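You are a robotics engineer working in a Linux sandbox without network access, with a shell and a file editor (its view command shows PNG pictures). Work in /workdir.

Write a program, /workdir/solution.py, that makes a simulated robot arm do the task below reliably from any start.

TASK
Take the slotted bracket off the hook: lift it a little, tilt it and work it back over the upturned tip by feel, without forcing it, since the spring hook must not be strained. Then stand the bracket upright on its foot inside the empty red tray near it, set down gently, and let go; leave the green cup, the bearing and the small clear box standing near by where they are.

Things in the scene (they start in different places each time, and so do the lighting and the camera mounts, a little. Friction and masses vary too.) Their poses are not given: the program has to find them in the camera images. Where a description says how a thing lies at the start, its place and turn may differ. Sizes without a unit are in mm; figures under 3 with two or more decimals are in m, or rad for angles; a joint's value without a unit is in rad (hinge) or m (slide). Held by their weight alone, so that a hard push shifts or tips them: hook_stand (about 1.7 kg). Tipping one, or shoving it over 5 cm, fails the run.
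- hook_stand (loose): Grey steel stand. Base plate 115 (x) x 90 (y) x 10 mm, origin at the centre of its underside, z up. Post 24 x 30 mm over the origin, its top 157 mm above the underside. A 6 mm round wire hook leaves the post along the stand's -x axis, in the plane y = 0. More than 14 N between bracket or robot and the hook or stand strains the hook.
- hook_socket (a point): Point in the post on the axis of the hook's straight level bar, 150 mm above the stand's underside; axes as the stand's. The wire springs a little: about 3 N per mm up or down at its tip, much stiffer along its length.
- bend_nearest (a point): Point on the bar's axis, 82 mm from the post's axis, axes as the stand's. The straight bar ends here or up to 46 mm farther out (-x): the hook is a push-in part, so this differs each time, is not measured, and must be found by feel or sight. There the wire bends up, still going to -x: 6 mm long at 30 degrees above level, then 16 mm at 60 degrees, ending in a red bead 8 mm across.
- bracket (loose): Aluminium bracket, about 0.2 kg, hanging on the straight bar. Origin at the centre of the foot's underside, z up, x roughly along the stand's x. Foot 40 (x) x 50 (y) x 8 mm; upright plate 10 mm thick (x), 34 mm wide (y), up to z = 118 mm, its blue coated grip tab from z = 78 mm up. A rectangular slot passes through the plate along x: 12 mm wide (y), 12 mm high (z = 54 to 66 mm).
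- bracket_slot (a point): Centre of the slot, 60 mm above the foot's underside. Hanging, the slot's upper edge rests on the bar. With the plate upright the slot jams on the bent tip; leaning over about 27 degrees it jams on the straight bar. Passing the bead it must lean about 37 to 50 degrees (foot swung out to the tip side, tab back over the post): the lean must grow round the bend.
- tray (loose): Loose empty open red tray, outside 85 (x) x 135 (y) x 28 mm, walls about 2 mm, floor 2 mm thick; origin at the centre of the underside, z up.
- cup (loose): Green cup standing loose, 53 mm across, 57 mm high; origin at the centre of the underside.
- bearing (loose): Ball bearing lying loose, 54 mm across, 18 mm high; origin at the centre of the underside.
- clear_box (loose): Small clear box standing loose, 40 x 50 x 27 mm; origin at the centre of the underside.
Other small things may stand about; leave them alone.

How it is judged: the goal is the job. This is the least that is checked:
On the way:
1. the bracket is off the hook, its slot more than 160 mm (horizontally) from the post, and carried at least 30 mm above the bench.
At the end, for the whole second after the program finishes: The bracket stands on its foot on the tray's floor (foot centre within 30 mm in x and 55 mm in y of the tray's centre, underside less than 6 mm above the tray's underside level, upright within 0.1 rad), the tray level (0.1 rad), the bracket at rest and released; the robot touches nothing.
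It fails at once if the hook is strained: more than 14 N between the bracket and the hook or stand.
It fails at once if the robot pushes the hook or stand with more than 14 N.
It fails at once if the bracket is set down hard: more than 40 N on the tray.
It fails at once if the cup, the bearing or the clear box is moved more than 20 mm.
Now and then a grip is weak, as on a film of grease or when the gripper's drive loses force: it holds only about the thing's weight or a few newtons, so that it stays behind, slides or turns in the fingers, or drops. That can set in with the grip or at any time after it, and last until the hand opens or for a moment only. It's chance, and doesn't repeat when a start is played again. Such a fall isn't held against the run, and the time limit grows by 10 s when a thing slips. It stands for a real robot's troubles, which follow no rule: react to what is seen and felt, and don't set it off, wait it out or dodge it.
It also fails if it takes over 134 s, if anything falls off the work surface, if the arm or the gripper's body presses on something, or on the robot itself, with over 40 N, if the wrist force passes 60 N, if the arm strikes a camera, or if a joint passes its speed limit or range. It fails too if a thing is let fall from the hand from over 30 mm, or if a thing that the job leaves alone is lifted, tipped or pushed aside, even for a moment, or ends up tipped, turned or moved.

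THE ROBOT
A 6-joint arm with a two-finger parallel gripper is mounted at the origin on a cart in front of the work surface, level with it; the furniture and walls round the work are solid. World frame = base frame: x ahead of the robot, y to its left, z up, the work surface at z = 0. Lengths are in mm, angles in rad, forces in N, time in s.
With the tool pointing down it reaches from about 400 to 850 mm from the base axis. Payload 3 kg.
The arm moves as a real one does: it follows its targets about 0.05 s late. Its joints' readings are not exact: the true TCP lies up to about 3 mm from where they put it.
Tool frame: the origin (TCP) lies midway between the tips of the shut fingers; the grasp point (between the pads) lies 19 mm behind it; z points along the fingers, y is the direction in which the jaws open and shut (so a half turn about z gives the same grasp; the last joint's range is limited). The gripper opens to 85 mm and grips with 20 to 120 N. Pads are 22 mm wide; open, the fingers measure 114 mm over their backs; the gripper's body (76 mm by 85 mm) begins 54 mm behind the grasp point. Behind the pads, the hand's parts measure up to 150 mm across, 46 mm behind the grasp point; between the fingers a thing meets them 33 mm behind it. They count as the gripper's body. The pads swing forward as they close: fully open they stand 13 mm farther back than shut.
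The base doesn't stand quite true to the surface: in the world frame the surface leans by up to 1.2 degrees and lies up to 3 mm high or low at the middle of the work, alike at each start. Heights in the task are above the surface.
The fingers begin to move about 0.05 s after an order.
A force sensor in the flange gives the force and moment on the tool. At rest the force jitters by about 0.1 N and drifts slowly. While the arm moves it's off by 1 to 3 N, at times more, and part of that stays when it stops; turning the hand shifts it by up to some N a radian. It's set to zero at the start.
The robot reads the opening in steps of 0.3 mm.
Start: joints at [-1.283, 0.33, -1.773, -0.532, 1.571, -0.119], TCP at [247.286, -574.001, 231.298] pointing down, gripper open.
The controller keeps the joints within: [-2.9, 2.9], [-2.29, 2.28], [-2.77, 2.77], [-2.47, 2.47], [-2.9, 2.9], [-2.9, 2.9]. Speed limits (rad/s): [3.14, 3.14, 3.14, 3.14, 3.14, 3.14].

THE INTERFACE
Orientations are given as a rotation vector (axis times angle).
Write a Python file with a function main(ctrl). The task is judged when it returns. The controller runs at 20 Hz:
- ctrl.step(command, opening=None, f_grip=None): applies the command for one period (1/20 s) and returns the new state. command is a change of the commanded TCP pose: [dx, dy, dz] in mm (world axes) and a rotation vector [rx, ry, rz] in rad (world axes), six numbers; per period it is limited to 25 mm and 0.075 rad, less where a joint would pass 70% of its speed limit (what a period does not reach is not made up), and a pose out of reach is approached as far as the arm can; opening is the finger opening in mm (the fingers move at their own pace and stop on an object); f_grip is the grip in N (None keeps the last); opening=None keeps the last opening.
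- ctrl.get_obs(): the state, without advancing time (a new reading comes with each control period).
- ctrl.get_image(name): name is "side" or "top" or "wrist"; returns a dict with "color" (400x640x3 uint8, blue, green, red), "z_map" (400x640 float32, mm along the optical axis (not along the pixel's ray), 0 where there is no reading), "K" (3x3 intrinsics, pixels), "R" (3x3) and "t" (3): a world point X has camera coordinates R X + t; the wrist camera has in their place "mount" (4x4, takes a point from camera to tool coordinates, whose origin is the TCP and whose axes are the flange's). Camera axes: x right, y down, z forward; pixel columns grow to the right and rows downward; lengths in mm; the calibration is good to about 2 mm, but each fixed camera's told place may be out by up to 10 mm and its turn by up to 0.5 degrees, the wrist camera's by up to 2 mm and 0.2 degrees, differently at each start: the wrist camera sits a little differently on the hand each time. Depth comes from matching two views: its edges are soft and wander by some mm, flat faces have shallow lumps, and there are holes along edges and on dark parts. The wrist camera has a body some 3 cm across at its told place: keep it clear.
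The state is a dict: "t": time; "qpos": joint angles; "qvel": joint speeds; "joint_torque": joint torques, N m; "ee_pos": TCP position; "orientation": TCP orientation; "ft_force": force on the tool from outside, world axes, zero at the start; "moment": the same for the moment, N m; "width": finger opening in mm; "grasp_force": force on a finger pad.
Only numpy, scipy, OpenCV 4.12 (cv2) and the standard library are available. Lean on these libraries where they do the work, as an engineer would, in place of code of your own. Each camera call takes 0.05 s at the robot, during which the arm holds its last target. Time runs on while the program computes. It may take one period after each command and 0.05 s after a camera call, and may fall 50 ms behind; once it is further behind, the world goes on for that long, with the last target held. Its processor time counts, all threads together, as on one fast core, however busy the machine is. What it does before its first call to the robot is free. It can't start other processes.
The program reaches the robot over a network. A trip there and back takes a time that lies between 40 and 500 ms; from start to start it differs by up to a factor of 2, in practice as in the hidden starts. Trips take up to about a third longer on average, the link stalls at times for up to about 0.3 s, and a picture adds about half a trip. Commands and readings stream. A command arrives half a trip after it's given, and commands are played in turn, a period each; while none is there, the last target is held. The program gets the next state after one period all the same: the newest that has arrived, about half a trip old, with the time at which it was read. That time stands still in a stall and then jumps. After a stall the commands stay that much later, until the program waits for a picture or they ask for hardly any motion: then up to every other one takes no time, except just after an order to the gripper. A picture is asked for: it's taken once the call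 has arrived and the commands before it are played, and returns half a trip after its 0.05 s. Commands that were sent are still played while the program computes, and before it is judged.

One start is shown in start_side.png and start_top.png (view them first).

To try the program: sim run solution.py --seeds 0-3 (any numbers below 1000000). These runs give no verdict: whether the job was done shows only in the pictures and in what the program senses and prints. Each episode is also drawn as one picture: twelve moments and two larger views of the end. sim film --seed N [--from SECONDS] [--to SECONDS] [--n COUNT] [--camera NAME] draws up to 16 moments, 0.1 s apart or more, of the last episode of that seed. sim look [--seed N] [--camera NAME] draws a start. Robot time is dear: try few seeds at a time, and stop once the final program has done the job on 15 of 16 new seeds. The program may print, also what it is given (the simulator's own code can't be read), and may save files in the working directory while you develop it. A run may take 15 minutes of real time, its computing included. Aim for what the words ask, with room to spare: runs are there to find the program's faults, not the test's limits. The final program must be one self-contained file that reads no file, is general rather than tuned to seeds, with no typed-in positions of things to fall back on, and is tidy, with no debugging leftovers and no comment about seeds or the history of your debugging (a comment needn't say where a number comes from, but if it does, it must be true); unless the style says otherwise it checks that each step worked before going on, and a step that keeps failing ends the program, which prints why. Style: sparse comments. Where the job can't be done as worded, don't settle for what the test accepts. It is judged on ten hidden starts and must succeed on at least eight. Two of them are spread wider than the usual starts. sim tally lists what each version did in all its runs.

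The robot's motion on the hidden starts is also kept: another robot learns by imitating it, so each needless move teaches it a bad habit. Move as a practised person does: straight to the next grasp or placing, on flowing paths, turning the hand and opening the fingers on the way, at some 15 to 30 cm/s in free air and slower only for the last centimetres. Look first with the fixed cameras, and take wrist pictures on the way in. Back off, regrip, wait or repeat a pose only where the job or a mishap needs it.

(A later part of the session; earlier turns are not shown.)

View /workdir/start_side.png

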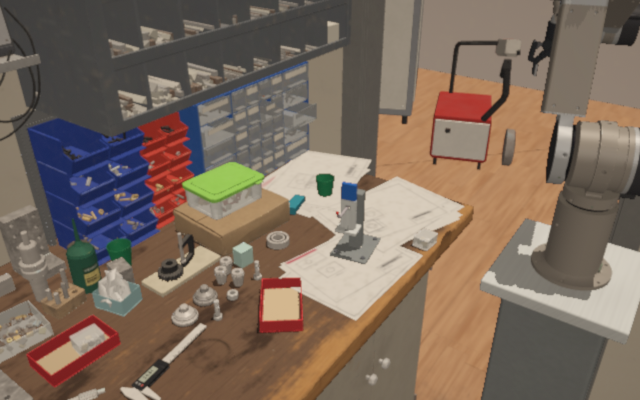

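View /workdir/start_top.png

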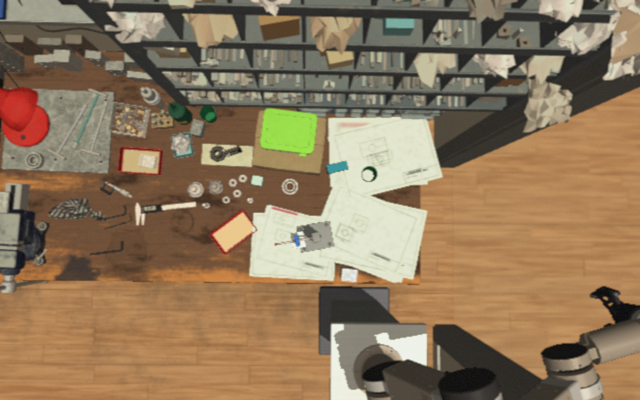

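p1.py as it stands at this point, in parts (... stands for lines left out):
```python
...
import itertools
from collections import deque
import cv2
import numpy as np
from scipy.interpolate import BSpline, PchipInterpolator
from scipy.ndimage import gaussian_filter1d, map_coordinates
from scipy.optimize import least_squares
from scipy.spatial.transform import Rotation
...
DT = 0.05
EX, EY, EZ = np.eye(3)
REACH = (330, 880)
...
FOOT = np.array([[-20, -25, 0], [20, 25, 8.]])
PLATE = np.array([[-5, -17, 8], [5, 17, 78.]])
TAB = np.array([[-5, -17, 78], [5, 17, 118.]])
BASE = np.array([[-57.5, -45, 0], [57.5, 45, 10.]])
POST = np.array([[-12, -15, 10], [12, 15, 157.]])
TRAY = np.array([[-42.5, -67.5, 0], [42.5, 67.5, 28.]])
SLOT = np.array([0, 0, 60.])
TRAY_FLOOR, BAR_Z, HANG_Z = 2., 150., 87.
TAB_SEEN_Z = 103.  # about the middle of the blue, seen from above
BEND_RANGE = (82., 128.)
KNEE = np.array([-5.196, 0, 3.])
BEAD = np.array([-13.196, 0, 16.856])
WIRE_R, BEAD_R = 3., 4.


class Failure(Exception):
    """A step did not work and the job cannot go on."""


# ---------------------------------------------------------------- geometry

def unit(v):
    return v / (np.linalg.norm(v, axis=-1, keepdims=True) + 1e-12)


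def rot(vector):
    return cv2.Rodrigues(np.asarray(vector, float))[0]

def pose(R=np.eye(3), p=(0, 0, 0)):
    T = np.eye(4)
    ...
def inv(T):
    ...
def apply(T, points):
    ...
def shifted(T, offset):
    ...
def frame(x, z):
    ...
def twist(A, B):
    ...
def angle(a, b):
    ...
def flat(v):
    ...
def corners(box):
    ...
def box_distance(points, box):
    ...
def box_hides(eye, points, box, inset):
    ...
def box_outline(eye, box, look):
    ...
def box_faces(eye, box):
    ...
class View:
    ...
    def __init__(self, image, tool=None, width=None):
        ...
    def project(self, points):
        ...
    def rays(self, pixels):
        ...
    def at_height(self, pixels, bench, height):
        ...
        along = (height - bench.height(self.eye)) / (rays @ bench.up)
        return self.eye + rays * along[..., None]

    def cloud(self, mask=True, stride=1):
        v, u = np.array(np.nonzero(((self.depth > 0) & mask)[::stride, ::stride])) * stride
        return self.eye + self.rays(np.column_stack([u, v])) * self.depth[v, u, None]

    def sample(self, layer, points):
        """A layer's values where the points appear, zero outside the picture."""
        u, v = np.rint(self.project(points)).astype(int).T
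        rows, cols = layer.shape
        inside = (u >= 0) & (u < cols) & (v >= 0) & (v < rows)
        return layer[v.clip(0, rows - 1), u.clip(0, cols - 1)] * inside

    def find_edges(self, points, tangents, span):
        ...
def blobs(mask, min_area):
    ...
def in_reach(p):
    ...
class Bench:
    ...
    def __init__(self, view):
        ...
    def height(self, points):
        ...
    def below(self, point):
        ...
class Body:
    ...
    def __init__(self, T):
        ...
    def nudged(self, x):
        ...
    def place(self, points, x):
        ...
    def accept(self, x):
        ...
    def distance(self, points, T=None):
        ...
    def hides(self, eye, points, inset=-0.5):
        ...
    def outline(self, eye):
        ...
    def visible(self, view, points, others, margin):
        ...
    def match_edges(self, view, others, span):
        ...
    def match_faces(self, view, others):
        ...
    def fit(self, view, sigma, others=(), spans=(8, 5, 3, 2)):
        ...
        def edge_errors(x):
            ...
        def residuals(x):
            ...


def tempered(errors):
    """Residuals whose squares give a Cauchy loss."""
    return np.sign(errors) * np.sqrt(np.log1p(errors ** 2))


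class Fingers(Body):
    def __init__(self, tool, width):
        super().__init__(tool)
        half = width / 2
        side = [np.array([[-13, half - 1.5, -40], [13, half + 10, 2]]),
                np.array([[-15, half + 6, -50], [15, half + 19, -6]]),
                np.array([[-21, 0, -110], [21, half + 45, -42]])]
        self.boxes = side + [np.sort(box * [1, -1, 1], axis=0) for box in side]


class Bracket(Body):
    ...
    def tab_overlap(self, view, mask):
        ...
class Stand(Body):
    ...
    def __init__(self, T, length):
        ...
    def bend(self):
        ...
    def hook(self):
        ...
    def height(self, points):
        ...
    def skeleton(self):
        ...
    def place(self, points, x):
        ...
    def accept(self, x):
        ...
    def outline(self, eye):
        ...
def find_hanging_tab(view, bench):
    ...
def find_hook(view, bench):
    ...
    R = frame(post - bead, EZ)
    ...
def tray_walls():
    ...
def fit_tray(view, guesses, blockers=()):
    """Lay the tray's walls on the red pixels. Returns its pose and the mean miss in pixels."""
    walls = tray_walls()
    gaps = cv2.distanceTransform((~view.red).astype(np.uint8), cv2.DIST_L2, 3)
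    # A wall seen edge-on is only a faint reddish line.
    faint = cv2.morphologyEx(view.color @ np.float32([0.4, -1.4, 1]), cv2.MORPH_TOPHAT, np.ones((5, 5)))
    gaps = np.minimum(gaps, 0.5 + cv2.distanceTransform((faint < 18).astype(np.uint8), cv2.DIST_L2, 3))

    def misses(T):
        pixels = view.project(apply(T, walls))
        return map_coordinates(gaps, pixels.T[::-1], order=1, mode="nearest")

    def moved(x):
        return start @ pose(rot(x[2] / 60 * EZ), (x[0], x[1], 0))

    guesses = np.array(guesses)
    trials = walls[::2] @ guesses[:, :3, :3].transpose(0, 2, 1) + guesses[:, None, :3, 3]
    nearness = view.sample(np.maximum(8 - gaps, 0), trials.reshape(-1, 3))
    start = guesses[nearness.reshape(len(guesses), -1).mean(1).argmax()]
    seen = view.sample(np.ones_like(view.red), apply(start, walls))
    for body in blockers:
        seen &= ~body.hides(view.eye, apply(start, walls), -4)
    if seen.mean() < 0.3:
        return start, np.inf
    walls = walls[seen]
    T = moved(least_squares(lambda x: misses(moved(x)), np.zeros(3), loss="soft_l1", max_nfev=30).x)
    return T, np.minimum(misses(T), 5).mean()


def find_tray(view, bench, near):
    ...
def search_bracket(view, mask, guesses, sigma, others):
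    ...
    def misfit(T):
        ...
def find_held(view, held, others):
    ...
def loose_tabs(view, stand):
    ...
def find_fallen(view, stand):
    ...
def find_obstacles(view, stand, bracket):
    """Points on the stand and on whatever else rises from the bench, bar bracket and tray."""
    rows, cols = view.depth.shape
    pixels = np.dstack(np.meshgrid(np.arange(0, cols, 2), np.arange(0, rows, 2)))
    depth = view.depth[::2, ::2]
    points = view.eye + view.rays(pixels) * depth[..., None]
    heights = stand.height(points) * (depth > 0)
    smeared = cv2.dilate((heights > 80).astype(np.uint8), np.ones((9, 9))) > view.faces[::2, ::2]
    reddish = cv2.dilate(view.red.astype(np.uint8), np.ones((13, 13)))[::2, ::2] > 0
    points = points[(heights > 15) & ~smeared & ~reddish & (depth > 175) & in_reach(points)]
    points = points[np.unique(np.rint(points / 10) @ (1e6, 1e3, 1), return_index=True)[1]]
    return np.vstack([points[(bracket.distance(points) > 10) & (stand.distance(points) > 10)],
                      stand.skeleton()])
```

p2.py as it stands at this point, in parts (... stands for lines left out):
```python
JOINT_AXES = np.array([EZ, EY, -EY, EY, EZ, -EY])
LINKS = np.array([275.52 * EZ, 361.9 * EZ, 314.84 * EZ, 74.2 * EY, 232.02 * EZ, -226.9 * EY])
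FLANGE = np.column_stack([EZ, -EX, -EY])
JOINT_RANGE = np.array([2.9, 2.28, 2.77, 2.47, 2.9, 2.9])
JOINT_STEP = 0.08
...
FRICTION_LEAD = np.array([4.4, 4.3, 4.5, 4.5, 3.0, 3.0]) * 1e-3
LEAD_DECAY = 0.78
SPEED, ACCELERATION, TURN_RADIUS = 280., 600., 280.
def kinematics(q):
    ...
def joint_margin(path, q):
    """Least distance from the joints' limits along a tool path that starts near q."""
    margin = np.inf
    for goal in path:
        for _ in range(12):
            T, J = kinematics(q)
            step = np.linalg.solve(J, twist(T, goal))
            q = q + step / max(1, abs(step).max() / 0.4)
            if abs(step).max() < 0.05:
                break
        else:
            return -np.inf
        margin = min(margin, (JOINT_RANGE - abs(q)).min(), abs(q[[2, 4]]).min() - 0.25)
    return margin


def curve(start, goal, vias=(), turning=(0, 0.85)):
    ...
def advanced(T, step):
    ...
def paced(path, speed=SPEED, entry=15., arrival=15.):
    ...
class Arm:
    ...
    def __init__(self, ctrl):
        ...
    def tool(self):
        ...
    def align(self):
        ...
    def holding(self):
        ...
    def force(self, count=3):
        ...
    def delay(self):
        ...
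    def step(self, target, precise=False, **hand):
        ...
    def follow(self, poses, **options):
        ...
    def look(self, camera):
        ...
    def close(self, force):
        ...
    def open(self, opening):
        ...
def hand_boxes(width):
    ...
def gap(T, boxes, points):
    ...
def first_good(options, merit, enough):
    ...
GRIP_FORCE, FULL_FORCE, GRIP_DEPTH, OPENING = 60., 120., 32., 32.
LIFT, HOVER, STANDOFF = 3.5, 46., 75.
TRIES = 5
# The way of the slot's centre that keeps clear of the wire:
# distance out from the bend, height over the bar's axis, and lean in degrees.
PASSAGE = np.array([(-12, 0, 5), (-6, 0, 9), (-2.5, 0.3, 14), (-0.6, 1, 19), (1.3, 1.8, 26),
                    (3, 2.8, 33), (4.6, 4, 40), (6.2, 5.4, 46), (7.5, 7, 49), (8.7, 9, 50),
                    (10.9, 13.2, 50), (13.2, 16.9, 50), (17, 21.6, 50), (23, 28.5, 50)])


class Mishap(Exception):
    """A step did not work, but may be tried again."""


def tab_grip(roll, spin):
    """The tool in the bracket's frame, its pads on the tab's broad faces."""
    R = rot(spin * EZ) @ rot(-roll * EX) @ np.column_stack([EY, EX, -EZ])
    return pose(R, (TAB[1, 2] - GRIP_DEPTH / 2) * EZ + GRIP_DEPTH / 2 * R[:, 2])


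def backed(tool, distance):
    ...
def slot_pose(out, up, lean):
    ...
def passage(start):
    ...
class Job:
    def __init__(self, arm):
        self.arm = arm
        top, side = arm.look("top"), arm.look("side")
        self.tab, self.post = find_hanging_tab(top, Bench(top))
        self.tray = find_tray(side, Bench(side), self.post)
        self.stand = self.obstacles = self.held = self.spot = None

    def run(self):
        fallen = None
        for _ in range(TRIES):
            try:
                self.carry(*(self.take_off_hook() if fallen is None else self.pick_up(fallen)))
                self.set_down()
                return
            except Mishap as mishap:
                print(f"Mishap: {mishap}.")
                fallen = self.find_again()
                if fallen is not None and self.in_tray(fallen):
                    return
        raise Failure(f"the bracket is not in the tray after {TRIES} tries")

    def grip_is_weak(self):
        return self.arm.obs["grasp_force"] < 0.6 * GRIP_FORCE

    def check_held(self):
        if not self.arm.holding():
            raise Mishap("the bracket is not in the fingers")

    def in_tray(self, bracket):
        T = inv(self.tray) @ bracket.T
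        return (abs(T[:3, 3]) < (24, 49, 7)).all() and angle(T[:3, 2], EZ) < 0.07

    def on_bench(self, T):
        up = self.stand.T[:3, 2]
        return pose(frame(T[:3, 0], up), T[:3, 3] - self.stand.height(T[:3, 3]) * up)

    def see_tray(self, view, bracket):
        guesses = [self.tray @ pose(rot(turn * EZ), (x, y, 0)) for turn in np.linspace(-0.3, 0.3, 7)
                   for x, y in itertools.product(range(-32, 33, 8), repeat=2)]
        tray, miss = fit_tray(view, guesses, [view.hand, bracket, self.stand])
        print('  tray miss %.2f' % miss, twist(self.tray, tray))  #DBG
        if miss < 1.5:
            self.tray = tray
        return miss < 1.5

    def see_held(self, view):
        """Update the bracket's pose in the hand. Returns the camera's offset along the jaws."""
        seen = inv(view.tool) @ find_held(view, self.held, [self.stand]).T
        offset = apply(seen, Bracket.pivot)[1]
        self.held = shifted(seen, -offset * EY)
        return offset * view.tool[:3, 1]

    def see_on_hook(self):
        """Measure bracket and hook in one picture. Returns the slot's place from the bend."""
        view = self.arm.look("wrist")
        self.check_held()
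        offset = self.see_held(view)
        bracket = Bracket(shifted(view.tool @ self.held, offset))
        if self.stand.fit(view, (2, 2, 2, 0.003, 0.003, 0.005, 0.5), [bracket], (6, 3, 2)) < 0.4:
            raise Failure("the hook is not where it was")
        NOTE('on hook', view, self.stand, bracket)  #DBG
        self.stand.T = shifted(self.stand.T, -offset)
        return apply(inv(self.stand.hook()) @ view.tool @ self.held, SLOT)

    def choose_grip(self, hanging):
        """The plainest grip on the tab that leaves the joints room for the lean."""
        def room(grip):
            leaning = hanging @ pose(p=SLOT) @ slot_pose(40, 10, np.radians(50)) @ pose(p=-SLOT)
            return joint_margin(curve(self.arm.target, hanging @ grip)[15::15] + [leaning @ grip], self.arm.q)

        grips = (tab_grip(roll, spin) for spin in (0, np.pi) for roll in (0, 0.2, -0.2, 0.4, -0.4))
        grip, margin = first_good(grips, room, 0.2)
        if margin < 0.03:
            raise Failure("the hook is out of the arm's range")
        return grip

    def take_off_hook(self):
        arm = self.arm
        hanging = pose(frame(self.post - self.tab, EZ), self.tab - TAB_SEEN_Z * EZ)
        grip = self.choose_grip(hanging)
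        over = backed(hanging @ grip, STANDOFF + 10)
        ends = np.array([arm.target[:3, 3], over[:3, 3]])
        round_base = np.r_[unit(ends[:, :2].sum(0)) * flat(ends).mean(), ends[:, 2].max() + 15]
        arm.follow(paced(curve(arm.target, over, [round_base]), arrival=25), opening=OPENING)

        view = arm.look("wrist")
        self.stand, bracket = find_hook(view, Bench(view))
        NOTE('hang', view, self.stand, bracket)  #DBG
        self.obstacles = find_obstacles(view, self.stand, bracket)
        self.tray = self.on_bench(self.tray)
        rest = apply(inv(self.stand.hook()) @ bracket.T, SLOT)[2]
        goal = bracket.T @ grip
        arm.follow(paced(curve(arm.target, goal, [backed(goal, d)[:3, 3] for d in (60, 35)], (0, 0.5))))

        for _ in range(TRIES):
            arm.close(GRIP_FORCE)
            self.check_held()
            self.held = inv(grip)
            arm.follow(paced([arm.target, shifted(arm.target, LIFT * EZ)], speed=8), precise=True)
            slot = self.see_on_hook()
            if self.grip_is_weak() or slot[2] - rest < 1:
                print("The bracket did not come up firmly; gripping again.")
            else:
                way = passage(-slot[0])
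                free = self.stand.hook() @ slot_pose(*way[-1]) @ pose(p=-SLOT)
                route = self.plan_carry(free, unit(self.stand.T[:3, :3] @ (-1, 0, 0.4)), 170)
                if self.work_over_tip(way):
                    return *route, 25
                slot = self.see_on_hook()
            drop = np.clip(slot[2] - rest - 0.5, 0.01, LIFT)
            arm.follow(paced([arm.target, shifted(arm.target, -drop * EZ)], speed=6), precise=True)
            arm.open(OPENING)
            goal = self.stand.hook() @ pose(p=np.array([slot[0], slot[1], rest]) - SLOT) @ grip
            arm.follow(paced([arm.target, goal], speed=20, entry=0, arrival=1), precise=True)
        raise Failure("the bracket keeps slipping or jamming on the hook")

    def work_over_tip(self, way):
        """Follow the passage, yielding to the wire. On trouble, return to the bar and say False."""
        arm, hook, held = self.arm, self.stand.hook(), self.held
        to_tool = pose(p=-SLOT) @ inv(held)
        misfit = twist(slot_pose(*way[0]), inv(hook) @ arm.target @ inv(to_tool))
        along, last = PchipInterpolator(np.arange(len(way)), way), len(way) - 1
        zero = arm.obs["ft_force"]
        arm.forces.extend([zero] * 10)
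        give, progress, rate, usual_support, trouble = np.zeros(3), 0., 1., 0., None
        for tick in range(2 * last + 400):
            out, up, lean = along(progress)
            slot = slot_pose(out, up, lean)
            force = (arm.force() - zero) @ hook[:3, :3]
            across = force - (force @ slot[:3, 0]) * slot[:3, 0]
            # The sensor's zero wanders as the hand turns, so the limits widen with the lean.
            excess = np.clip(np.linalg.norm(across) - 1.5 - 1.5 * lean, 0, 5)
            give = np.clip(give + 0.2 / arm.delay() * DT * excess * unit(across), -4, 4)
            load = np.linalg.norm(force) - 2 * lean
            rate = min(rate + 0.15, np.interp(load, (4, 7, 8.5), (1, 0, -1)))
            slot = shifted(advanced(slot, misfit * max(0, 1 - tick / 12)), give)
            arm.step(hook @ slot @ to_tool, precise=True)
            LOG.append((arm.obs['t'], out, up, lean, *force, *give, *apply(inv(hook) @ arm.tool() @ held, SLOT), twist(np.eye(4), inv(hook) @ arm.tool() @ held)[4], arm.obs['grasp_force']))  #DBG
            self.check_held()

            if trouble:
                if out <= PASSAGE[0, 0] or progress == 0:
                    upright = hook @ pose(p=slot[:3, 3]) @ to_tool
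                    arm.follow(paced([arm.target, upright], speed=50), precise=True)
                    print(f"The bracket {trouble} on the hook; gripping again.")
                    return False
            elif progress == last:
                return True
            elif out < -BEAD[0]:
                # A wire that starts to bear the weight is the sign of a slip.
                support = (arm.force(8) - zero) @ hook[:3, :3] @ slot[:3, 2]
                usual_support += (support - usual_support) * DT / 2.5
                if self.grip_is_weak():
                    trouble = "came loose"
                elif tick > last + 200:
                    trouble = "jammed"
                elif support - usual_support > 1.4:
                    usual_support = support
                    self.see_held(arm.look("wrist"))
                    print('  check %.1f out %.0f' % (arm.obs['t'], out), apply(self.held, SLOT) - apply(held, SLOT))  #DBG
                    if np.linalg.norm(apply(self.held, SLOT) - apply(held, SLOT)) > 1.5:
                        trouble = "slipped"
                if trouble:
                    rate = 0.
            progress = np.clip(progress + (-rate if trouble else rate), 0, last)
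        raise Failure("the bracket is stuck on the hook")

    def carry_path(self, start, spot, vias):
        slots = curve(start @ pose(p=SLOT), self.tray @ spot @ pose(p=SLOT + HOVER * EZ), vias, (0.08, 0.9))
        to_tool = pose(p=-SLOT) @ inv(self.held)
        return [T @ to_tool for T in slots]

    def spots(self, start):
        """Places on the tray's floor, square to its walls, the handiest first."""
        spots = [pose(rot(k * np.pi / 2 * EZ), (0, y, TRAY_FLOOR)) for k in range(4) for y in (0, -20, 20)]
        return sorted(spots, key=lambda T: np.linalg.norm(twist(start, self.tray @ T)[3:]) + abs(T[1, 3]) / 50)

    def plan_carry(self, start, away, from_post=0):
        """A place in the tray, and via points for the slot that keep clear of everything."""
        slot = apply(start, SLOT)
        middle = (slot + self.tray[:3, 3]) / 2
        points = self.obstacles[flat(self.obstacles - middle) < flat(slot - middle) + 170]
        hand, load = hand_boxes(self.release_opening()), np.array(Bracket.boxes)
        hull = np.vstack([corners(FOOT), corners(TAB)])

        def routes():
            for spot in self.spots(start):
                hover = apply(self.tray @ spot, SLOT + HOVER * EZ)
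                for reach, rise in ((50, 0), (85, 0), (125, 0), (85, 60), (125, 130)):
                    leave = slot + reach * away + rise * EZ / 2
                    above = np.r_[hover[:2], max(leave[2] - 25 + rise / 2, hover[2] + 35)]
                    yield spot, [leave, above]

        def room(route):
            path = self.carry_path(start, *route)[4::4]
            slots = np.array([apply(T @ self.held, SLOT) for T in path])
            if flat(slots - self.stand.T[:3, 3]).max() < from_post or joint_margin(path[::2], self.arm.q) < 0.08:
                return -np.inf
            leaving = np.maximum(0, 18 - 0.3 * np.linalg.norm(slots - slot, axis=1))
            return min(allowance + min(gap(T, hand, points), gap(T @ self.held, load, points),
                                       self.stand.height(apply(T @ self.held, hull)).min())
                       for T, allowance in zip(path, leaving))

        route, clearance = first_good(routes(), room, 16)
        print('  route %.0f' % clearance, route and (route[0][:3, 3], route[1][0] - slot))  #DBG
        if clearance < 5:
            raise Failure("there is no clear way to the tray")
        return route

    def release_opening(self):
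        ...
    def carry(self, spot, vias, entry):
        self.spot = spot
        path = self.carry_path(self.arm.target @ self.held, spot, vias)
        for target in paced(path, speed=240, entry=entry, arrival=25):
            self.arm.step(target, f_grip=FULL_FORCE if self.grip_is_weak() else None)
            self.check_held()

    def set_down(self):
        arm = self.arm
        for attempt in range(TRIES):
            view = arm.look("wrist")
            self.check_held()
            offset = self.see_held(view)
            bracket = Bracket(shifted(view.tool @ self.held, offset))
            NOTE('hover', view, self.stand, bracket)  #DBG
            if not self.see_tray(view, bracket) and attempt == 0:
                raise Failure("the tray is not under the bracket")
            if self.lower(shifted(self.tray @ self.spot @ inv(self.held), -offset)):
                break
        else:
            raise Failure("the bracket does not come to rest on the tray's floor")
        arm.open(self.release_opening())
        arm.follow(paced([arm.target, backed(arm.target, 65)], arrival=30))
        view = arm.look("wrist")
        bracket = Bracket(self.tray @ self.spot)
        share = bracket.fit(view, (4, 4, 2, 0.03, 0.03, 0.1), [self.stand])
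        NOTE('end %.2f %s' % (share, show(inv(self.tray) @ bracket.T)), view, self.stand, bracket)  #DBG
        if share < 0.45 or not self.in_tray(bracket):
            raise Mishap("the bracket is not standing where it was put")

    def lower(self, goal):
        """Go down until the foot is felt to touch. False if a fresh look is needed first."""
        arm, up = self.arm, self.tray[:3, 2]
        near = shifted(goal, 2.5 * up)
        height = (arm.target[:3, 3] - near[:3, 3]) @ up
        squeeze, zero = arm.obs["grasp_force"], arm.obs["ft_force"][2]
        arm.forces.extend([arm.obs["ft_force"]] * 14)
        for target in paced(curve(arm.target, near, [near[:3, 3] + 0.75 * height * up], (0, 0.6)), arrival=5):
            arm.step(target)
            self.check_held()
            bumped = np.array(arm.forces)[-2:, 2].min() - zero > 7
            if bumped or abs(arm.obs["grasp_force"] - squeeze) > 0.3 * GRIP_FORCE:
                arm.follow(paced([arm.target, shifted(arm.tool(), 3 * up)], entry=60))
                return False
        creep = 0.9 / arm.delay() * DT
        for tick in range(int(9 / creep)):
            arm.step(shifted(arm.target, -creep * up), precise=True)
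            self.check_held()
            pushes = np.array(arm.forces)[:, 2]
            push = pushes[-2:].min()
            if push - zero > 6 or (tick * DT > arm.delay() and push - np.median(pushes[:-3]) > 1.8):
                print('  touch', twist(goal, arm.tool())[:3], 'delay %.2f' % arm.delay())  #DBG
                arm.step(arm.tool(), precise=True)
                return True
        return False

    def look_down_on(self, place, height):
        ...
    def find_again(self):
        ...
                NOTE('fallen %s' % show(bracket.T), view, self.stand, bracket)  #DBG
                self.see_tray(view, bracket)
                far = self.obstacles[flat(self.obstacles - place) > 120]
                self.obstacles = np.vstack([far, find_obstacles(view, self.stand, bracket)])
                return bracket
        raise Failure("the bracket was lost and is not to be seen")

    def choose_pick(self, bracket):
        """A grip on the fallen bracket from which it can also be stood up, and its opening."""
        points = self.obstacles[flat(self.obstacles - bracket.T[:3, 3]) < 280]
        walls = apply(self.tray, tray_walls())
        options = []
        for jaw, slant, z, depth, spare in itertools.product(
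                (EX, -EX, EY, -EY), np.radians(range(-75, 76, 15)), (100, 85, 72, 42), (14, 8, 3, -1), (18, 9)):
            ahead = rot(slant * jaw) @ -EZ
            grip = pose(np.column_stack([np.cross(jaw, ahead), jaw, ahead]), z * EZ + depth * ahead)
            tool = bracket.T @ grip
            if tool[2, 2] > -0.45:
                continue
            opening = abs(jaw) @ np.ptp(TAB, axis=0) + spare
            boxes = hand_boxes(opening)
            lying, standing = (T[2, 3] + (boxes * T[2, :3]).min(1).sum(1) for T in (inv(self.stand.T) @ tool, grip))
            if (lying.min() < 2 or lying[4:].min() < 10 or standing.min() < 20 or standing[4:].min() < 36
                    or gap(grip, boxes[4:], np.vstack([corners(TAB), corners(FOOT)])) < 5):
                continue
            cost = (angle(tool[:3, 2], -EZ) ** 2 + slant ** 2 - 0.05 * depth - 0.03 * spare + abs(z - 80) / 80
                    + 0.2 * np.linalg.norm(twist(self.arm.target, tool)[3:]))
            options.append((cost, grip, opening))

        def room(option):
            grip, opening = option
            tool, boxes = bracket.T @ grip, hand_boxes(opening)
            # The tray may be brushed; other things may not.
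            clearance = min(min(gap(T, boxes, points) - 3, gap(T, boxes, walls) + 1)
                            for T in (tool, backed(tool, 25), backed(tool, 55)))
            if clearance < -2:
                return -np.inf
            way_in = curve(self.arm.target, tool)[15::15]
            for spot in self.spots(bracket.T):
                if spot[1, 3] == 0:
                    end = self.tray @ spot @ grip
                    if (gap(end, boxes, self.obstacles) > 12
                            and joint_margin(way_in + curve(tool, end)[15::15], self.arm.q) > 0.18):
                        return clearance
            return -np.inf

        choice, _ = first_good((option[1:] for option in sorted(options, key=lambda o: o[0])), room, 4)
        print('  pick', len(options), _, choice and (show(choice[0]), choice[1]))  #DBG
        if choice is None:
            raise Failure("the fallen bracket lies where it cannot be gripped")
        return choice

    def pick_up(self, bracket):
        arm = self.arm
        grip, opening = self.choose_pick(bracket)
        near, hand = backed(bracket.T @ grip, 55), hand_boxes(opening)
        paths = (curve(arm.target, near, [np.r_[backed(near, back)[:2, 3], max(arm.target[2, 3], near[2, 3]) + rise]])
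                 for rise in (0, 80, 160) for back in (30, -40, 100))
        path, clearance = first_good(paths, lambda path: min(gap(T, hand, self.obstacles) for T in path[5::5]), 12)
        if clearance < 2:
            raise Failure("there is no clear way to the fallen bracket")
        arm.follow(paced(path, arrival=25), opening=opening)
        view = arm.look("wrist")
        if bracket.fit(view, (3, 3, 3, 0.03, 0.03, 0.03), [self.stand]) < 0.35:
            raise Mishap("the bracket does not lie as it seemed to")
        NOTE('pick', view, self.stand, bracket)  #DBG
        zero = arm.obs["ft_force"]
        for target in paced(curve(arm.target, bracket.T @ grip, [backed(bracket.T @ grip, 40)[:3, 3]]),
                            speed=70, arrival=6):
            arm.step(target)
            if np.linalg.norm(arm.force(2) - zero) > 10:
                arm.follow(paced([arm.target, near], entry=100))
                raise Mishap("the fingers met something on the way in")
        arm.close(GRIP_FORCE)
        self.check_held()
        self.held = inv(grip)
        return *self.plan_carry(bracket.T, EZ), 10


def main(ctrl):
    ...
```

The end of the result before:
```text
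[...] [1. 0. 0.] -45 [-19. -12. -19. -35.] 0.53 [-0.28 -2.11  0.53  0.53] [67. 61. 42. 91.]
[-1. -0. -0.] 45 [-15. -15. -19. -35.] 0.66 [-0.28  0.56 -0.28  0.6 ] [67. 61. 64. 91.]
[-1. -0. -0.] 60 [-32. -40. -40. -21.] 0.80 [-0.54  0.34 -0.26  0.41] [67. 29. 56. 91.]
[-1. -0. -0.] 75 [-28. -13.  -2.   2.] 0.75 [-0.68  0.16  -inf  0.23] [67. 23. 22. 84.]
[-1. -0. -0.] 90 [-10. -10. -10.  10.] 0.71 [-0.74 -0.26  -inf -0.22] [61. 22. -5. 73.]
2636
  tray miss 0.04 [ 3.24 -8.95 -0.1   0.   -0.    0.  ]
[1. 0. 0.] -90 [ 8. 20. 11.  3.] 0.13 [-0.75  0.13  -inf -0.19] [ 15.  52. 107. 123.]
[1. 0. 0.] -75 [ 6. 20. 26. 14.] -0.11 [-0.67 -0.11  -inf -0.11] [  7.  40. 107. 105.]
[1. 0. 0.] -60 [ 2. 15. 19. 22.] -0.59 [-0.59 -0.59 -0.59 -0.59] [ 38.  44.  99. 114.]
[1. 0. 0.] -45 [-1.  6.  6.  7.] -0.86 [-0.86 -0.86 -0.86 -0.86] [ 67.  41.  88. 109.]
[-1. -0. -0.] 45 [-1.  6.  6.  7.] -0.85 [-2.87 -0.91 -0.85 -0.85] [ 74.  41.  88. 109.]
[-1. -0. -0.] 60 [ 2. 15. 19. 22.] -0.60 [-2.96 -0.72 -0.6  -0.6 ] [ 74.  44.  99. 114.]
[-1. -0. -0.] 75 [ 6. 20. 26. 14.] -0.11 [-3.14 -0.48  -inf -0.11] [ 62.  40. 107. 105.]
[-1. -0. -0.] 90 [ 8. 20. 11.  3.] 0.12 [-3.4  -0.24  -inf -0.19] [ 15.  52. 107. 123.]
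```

```bash
cd /workdir; python3 - <<'E'
def rep(a,b):
    global s
    assert a in s,a
    s=s.replace(a,b)
def cut(a,b,new):
    global s
    i=s.index(a);j=s.index(b,i);s=s[:i]+new+s[j:]
s=open('p1.py').read()
rep("np.array([[-21, 0, -110], [21, half + 45, -42]])","np.array([[-21, half / 2, -110], [21, half + 45, -44]])")
rep("seen.mean() < 0.3","seen.mean() < 0.45")
rep('''    def sample(self, layer, points):''','''    def grid(self, stride):
        """The world point of every stride-th pixel."""
        rows, cols = self.depth.shape
        pixels = np.dstack(np.meshgrid(np.arange(0, cols, stride), np.arange(0, rows, stride)))
        return self.eye + self.rays(pixels) * self.depth[::stride, ::stride, None]

    def sample(self, layer, points):''')
cut("    rows, cols = view.depth.shape\n","    heights = stand.height(points) *","    points, depth = view.grid(2), view.depth[::2, ::2]\n")
rep("(heights > 15)","(heights > 13)")
rep('''class Failure(Exception):
    """A step did not work and the job cannot go on."""
''','''class Failure(Exception):
    """A step did not work and the job cannot go on."""


class Mishap(Exception):
    """A step did not work, but may be tried again."""
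''')
rep("class Fingers(Body):\n",'class Fingers(Body):\n    """What the hand hides from its own camera."""\n\n')
open('p1.py','w').write(s)

s=open('p2.py').read()
cut("class Mishap","def tab_grip","")
rep('''        margin = min(margin, (JOINT_RANGE - abs(q)).min(), abs(q[[2, 4]]).min() - 0.25)
''','''        wrist = LINKS[0] + rot(q[1] * EY) @ LINKS[1] + rot((q[1] - q[2]) * EY) @ LINKS[2]
        margin = min(margin, (JOINT_RANGE - abs(q)).min(), -q[2] - 0.25, q[4] - 0.25,
                     (min(wrist[0], wrist[2]) - 115) / 300)
''')
rep("Least distance from the joints' limits along a tool path that starts near q.","Least room, in rad, from joint limits, singular poses, base and bench along a tool path.")
rep("self.stand = self.obstacles","self.top, self.tray_confirmed = top, False\n        self.stand = self.obstacles")
cut("    def run(self)","    def check_held",'''    def run(self):
        fallen = None
        for _ in range(TRIES):
            try:
                self.carry(*(self.take_off_hook() if fallen is None else self.pick_up(fallen)))
                self.set_down()
                if self.bound_for_tray():
                    self.check_standing()
                    return
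            except Mishap as mishap:
                print(f"Mishap: {mishap}.")
            fallen = self.find_again()
            if fallen is not None and self.in_tray(fallen):
                return
        raise Failure(f"the bracket is not in the tray after {TRIES} tries")

    def bound_for_tray(self):
        return self.spot[2, 2] > 0.9

    def grip_is_weak(self):
        return self.arm.obs["grasp_force"] < 0.88 * GRIP_FORCE

    def firmer(self):
        return FULL_FORCE if self.grip_is_weak() else None

''')
rep('''            self.tray = tray
        return miss < 1.5
''','''            self.tray, self.tray_confirmed = tray, True
''')
cut('''        view = arm.look("wrist")
        self.stand, bracket = find_hook''',"        rest = apply","        bracket = self.see_hanging()\n")
rep("    def see_on_hook(self):",'''    def see_hanging(self):
        arm = self.arm
        for sidestep in ((-25, 20, -10), (0, -45, 0), None):
            view = arm.look("wrist")
            try:
                self.stand, bracket = find_hook(view, Bench(view))
                break
            except Failure:
                if sidestep is None:
                    raise
                arm.follow(paced([arm.target, arm.target @ pose(p=sidestep)]))
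        NOTE('hang', view, self.stand, bracket)  #DBG
        self.obstacles = find_obstacles(view, self.stand, bracket)
        self.tray = self.on_bench(self.tray)
        self.see_tray(view, bracket)
        return bracket

    def see_on_hook(self):''')
rep("slot[2] - rest < 1:","slot[2] - rest < 1.5:")
rep("self.plan_carry(free, unit(self.stand.T[:3, :3] @ (-1, 0, 0.4)), 170)","self.plan_carry(free, self.tray_spots(free), self.stand.T[:3, :3] @ WAY_OUT, WELL_CLEAR)")
rep("TRIES = 5\n","WAY_OUT, WELL_CLEAR, REGRIP_OUT = np.array([-0.93, 0, 0.37]), 170., -22.\nTRIES = 5\n")
rep("out <= PASSAGE[0, 0] or","out <= REGRIP_OUT or")
rep("arm.step(hook @ slot @ to_tool, precise=True)","arm.step(hook @ slot @ to_tool, precise=True, f_grip=self.firmer() if out > -BEAD[0] else None)")
rep("f_grip=FULL_FORCE if self.grip_is_weak() else None)","f_grip=self.firmer())")
rep("        slots = curve(start @ pose(p=SLOT), self.tray @ spot @ pose(p=SLOT + HOVER * EZ), vias, (0.08, 0.9))\n","        end = self.tray @ shifted(spot, HOVER * EZ)\n        slots = curve(start @ pose(p=SLOT), end @ pose(p=SLOT), vias, (0.08, 0.9))\n")
rep("def spots(self","def tray_spots(self")
rep("def plan_carry(self, start, away, from_post=0)","def plan_carry(self, start, spots, away, from_post=0)")
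rep("A place in the tray, and via","One of the spots, and via")
rep("for spot in self.spots(start):","for spot in spots:")
rep("hover = apply(self.tray @ spot, SLOT + HOVER * EZ)","hover = apply(self.tray @ spot, SLOT) + HOVER * EZ")
rep("gap(T @ self.held, load, points),","gap(T @ self.held, load, with_walls),")
rep("        hull = np.vstack([corners(FOOT), corners(TAB)])\n","        with_walls = np.vstack([points, apply(self.tray, tray_walls())])\n")
rep("apply(T @ self.held, hull)","apply(T @ self.held, HULL)")
rep("TRIES = 5\n","TRIES = 5\nHULL = np.vstack([corners(FOOT), corners(TAB)])\n")
rep("self.arm.q) < 0.08:","self.arm.q) < 0.02:")
rep("if margin < 0.03:","if margin < 0.04:")
rep("        for attempt in range(TRIES):\n            view","        for _ in range(TRIES):\n            view")
rep('''            if not self.see_tray(view, bracket) and attempt == 0:
                raise Failure("the tray is not under the bracket")
''','''            if self.bound_for_tray():
                self.see_tray(view, bracket)
                if not self.tray_confirmed:
                    raise Failure("the tray is not under the bracket")
''')
rep("does not come to rest on the tray's floor","is not felt to come to rest")
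rep('''arrival=30))
        view = arm.look("wrist")
        bracket = Bracket(self.tray @ self.spot)''','''arrival=30))

    def check_standing(self):
        view = self.arm.look("wrist")
        bracket = Bracket(self.tray @ self.spot)''')
rep("2.5 * up","3 * up");rep("0.9 / arm.delay()","0.75 / arm.delay()")
cut("    def choose_pick","        near, hand = backed",'''    def lying_spots(self, start):
        """Bare places on the bench to lay the bracket, its tab pointing away from the robot."""
        heights = cv2.medianBlur(Bench(self.top).height(self.top.grid(1)).astype(np.float32), 3)
        bare = abs(heights) < 9
        things = np.vstack([self.obstacles, apply(self.tray, tray_walls())])
        patch = np.array(list(itertools.product(range(-80, 81, 20), (-40, 0, 40), (0,))))
        roomy = np.array([[[-75, -45, 0], [70, 45, 60]], [[20, -70, 40], [200, 70, 250]]])
        sites = []
        for dx, dy, turn in itertools.product(range(-40, 201, 30), range(-300, 301, 30), (0, 0.6, -0.6)):
            p = self.tray[:3, 3] + (dx, dy, 0)
            site = self.on_bench(pose(rot(turn * EZ) @ frame(p, EZ), p))
            if 430 < flat(p) < 680 and self.top.sample(bare, apply(site, patch)).all():
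                room = gap(site, roomy, things)
                if room > 8:
                    sites.append((flat(p - start[:3, 3]) - 5 * min(room, 30) + 60 * abs(turn), site))
        spin = np.round(np.arctan2(start[2, 1], -start[2, 0]) / (np.pi / 2))
        side = int(spin) % 2
        droop = np.arctan2(FOOT[1, side] - TAB[1, side], TAB[1, 2] - FOOT[1, 2])
        R = rot((np.pi / 2 + droop) * EY) @ rot(spin * np.pi / 2 * EZ)
        lying = pose(R, (-SLOT[2], 0, -(HULL @ R[2]).min()))
        return [inv(self.tray) @ site @ lying for _, site in sorted(sites, key=lambda item: item[0])[:8]]

    def choose_pick(self, bracket, spots):
        """A grip on the fallen bracket that also serves at one of the spots: (grip, opening, spot)."""
        points = self.obstacles[flat(self.obstacles - bracket.T[:3, 3]) < 280]
        walls = apply(self.tray, tray_walls())
        options, reachable = [], {}
        for jaw, slant, z, depth, spare in itertools.product(
                (EX, -EX, EY, -EY), np.radians(range(-120, 121, 15)), (100, 85, 72, 42), (14, 8, 3, -1), (18, 9)):
            if not spots or abs(bracket.T[2, :3] @ jaw) > 0.75:
                continue
            ahead = rot(slant * jaw) @ -EZ
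            grip = pose(np.column_stack([np.cross(jaw, ahead), jaw, ahead]), z * EZ + depth * ahead)
            ends = inv(self.tray) @ bracket.T @ grip, spots[0] @ grip
            if ends[0][2, 2] > -0.45 or ends[1][2, 2] > -0.25:
                continue
            opening = abs(jaw) @ np.ptp(TAB, axis=0) + spare
            boxes = hand_boxes(opening)
            lowest = np.min([T[2, 3] + (boxes * T[2, :3]).min(1).sum(1) for T in ends], axis=0)
            if lowest.min() < 2.5 or lowest[4:].min() < 10 or gap(grip, boxes[4:], HULL) < 5:
                continue
            cost = (sum(angle(T[:3, 2], -EZ) ** 2 for T in ends) - 0.05 * depth - 0.03 * spare
                    + abs(z - 75) / 80 + 0.2 * np.linalg.norm(twist(self.arm.target, bracket.T @ grip)[3:]))
            options.append((cost, grip, opening))

        def served(grip, opening):
            tool, key = bracket.T @ grip, grip[:3, :3].tobytes()
            if key not in reachable:
                way_in = curve(self.arm.target, tool)[20::20]
                reachable[key] = [spot for spot in spots if joint_margin(
                    way_in + curve(tool, self.tray @ spot @ grip)[20::20], self.arm.q) > 0.1]
            return [spot for spot in reachable[key]
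                    if gap(self.tray @ spot @ grip, hand_boxes(opening), np.vstack([self.obstacles, walls])) > 12]

        def room(option):
            tool, boxes = bracket.T @ option[0], hand_boxes(option[1])
            # The tray may be brushed; other things may not.
            clearance = min(min(gap(T, boxes, points) - 3, gap(T, boxes[4:], points) - 8, gap(T, boxes, walls) + 1)
                            for T in (tool, backed(tool, 25), backed(tool, 55)))
            return clearance if clearance > -2 and served(*option) else -np.inf

        choice, _ = first_good((option[1:] for option in sorted(options, key=lambda o: o[0])), room, 4)
        print('  pick', len(spots), len(options), _, choice and (show(choice[0]), choice[1]))  #DBG
        return choice and (*choice, served(*choice))

    def pick_up(self, bracket):
        """Take the fallen bracket to the tray, or first to where it is easier to stand up."""
        arm = self.arm
        central = [spot for spot in self.tray_spots(bracket.T) if spot[1, 3] == 0]
        choice = self.choose_pick(bracket, central) or self.choose_pick(bracket, self.lying_spots(bracket.T))
        if choice is None:
            raise Failure("the fallen bracket lies where it cannot be gripped")
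        grip, opening, spots = choice
''')
rep("(grip, opening, spot).","(grip, opening, spots).")
rep('''        arm.close(GRIP_FORCE)
        self.check_held()
        self.held = inv(grip)
        return *self.plan_carry(bracket.T, EZ), 10''','''        arm.close(FULL_FORCE)
        self.check_held()
        self.held = inv(grip)
        arm.follow(paced([arm.target, shifted(arm.target, 30 * EZ)], speed=80, entry=0, arrival=80))
        self.check_held()
        return *self.plan_carry(arm.target @ self.held, spots, EZ), 40''')
open('p2.py','w').write(s)
E
cat p1.py p2.py p3.py > dev.py; cat dev.py p4.py > devdrop.py; sim run devdrop.py --seeds 1-6 | cut -c1-190 | grep -v -e printed -e 'on hook' -e ' hang '
```

```text
seed 1: ran (37.46 s, 0.69 s of it while the program computed)
  peaks (forces smoothed over 0.04 s; joint_speed as a share of its limit): {'wrist_N': 21.02, 'joint_speed': 0.47}
      tray miss 0.24 [ 5.01 -0.9  -0.05 -0.    0.   -0.01]
      route 21 (array([0., 0., 2.]), array([-10.91,  45.04,  18.9 ]))
    INJECT 32
    Mishap: the bracket is not in the fingers.
    20.6 fallen [410.05 268.68  49.57 170.64  70.35  82.72] L=95.5 slot [  35.  -112.6 -125.3  169.4   70.7  157.8] hand [-23.9  47.  -37.  170.4  70.4 148.3] w 32.1 g 0
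      tray miss 0.18 [ 0.49 -0.78 -0.01 -0.    0.   -0.  ]
      pick 4 58 4.327146115705943 (array([  6.93,   0.  ,  68.  , 180.  , -60.  ,   0.  ]), np.float64(52.0))
    24.3 pick L=95.5 slot [  32.8 -111.2 -127.5  168.7   71.3  157.4] hand [  0.9 -12.   27.7  -0.8  59.5  89.7] w 52.1 g 0
      route 16 (array([0., 0., 2.]), array([ 0.,  0., 50.]))
    30.2 hover L=95.5 slot [-59.9 -83.6 -39.2   0.    0.2 -23.6] hand [-1.1 -9.8 90.  -0.  60.3 89.9] w 30.9 g 119
      tray miss inf [0. 0. 0. 0. 0. 0.]
      touch [ 0.44  0.1  -0.38] delay 0.50
    35.9 end 0.95 [-0.94 -0.37  1.17  0.05  0.01 90.89] L=95.5 slot [-58.5 -85.1 -88.5  -0.   -0.1 -22.6] hand [ -1.3 -10.4  25.7   1.5  60.5  91.5] w 56.2 g 0
    The bracket stands in the tray.
    key 37027 max felt 3.6 give [0. 0. 0.] qmax [1.28 0.99 2.63 1.91 2.44 2.77]
seed 2: ran (23.73 s, 0.9 s of it while the program computed)
  peaks (forces smoothed over 0.04 s; joint_speed as a share of its limit): {'wrist_N': 3.33, 'joint_speed': 0.31}
      tray miss inf [ -9.08 -15.42  -0.    -0.     0.     0.  ]
      route 19 (array([0., 0., 2.]), array([13.54, 44.44, 18.61]))
    INJECT 18
    Mishap: the bracket is not in the fingers.
    21.6 fallen [ 520.65  352.12   25.14  175.29   82.61 -100.77] L=108.9 slot [-156.4  -86.5 -137.   179.3   82.4    9.9] hand [ 36.6 -16.6 -40.7 174.7  82.7 -52.6] w 32.1 g 0
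      tray miss inf [  1.99 -17.78  -0.1   -0.     0.    -0.1 ]
      pick 4 44 -inf None
      pick 0 0 -inf None
    Stopped: the fallen bracket lies where it cannot be gripped.
    key 45037 max felt 1.7 give [0. 0. 0.] qmax [1.28 0.66 2.27 1.68 2.41 1.55]
seed 3: ran (20.48 s, 1.08 s of it while the program computed)
  peaks (forces smoothed over 0.04 s; joint_speed as a share of its limit): {'wrist_N': 3.65, 'joint_speed': 0.3}
      tray miss inf [ 6.03 -9.57 -0.12  0.    0.    0.  ]
      route 19 (array([0., 0., 2.]), array([26.49, 38.17, 18.6 ]))
    INJECT 25
    Mishap: the bracket is not in the fingers.
    18.2 fallen [573.85 273.79  30.58  94.25   3.02 147.3 ] L=85.8 slot [-220.2 -103.9 -128.2   94.4    3.7  -88.2] hand [  28.7    0.5  -59.    94.2    3.  -153.1] w 32.1 g 0
      tray miss inf [ 6.03 -9.57 -0.12  0.    0.    0.  ]
      pick 4 113 -inf None
      pick 0 0 -inf None
    Stopped: the fallen bracket lies where it cannot be gripped.
    key 30163 max felt 1.9 give [0. 0. 0.] qmax [1.28 0.64 2.41 1.8  2.4  0.66]
seed 4: ran (22.07 s, 1.15 s of it while the program computed)
  peaks (forces smoothed over 0.04 s; joint_speed as a share of its limit): {'wrist_N': 4.44, 'joint_speed': 0.29}
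      tray miss 0.22 [ 3.74 -6.23 -0.07 -0.    0.   -0.01]
      route 21 (array([0., 0., 2.]), array([ 6.66, 78.5 , 32.11]))
    INJECT 25
    Mishap: the bracket is not in the fingers.
    19.8 fallen [460.75 294.81  43.63 137.99  74.33  97.77] L=110.8 slot [  19.7    1.  -121.4  137.3   74.9 -168.2] hand [-35.2   9.6 -76.1 137.1  74.3 163.5] w 32.1 g 0
      tray miss 0.12 [ 1.32 -3.43 -0.04 -0.    0.   -0.02]
      pick 4 114 -inf None
      pick 4 150 -inf None
    Stopped: the fallen bracket lies where it cannot be gripped.
    key 38343 max felt 2.7 give [ 0.   -0.01  0.04] qmax [1.28 0.35 2.19 0.86 2.46 0.37]
seed 5: ran (55.38 s, 1.62 s of it while the program computed)
  peaks (forces smoothed over 0.04 s; joint_speed as a share of its limit): {'wrist_N': 10.97, 'joint_speed': 0.47}
      tray miss inf [ 2.57 -7.57 -0.08 -0.   -0.    0.  ]
      route 20 (array([0., 0., 2.]), array([27.94, 37.19, 18.47]))
    INJECT 32
    Mishap: the bracket is not in the fingers.
    21.4 fallen [546.78 205.3   29.14  94.81   1.84  25.05] L=83.1 slot [ -58.2  -99.8 -128.4   94.3    1.5  151.7] hand [-32.8  21.4 -41.8  94.9   1.7 103.4] w 32.1 g 0
      tray miss 0.10 [  8.17 -12.25  -0.17  -0.     0.    -0.  ]
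      pick 4 116 -inf None
      pick 8 298 8.059389850104438 (array([  0.  , -13.52,  75.62,   0.  , -75.  ,  90.  ]), np.float64(28.0))
    25.1 pick L=83.1 slot [ -57.5 -103.6 -128.8   94.7    0.9  152.1] hand [   3.5  -15.    47.6  105.4   -0.5 -179.8] w 28.1 g 0
      route 32 (array([-152.28,  155.16,   24.65]), array([ 0.,  0., 50.]))
    30.5 hover L=83.1 slot [  65.  -182.5  -82.5   93.8   -0.2 -129.9] hand [  0.8 -10.9 102.8 104.7  -0.2 180. ] w 8.4 g 117
      touch [ 0.18  0.02 -0.86] delay 0.57
    39.3 fallen [374.36  91.3   29.76  94.93   0.2  103.2 ] L=83.1 slot [  62.1 -184.  -128.8   94.5    0.6 -130.1] hand [  5.9  -9.  -46.5  95.    0.2 178.8] w 32.1 g 0
      tray miss 0.16 [-0.68  4.71  0.04  0.   -0.    0.01]
      pick 4 114 31.199912603463247 (array([  0.  ,  -6.93,  68.  , 180.  , -60.  , -90.  ]), np.float64(28.0))
    41.8 pick L=83.1 slot [  65.8 -183.9 -130.9   93.7    1.1 -130.2] hand [  2.8 -11.7  29.2  59.1   0.3 179.7] w 28.1 g 0
      route 21 (array([0., 0., 2.]), array([ 0.,  0., 50.]))
    48.2 hover L=83.1 slot [-105.9 -262.2  -41.1    0.3    0.1  146. ] hand [   0.8  -10.7   87.6   60.2   -0.2 -179.9] w 8.1 g 117
      tray miss inf [-7.56 -2.62  0.06 -0.   -0.   -0.  ]
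      touch [-0.09  0.43  0.43] delay 0.58
    53.7 end 0.93 [  5.77  -1.43   3.34   2.14  -0.57 -90.44] L=83.1 slot [-109.3 -264.7  -85.8    2.2   -0.5  145.4] hand [ -0.5 -11.1  26.5  62.4  -0.  179.2] w 32.1 g 0
    The bracket stands in the tray.
    key 36115 max felt 4.0 give [0. 0. 0.] qmax [1.28 0.95 2.65 2.11 2.39 2.31]
seed 6: ran (21.4 s, 0.97 s of it while the program computed)
  peaks (forces smoothed over 0.04 s; joint_speed as a share of its limit): {'wrist_N': 2.41, 'joint_speed': 0.37}
      tray miss 0.07 [ 2.61 -7.57 -0.08  0.   -0.    0.02]
      route 21 (array([0., 0., 2.]), array([ 3.15, 46.26, 18.82]))
    INJECT 3
    Mishap: the bracket is not in the fingers.
    19.2 fallen [469.87 222.97  29.32  94.35  -2.08 -51.46] L=127.3 slot [ -20.9  -55.7 -130.    94.4   -2.7   42.2] hand [ -0.9  59.1 -46.9  94.4  -2.1  15. ] w 32.1 g 0
      tray miss 0.06 [ 0.25 -1.23 -0.01 -0.    0.   -0.01]
      pick 4 113 -inf None
      pick 0 0 -inf None
    Stopped: the fallen bracket lies where it cannot be gripped.
    key 2636 max felt 2.4 give [0. 0. 0.] qmax [1.28 0.33 2.51 1.15 2.44 0.55]
seed 1 drawn, picture: /workdir/pics/film_41_1.png
seed 2 drawn, picture: /workdir/pics/film_41_2.png
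seed 3 drawn, picture: /workdir/pics/film_41_3.png
seed 4 drawn, picture: /workdir/pics/film_41_4.png
seed 5 drawn, picture: /workdir/pics/film_41_5.png
seed 6 drawn, picture: /workdir/pics/film_41_6.png
6 run
```

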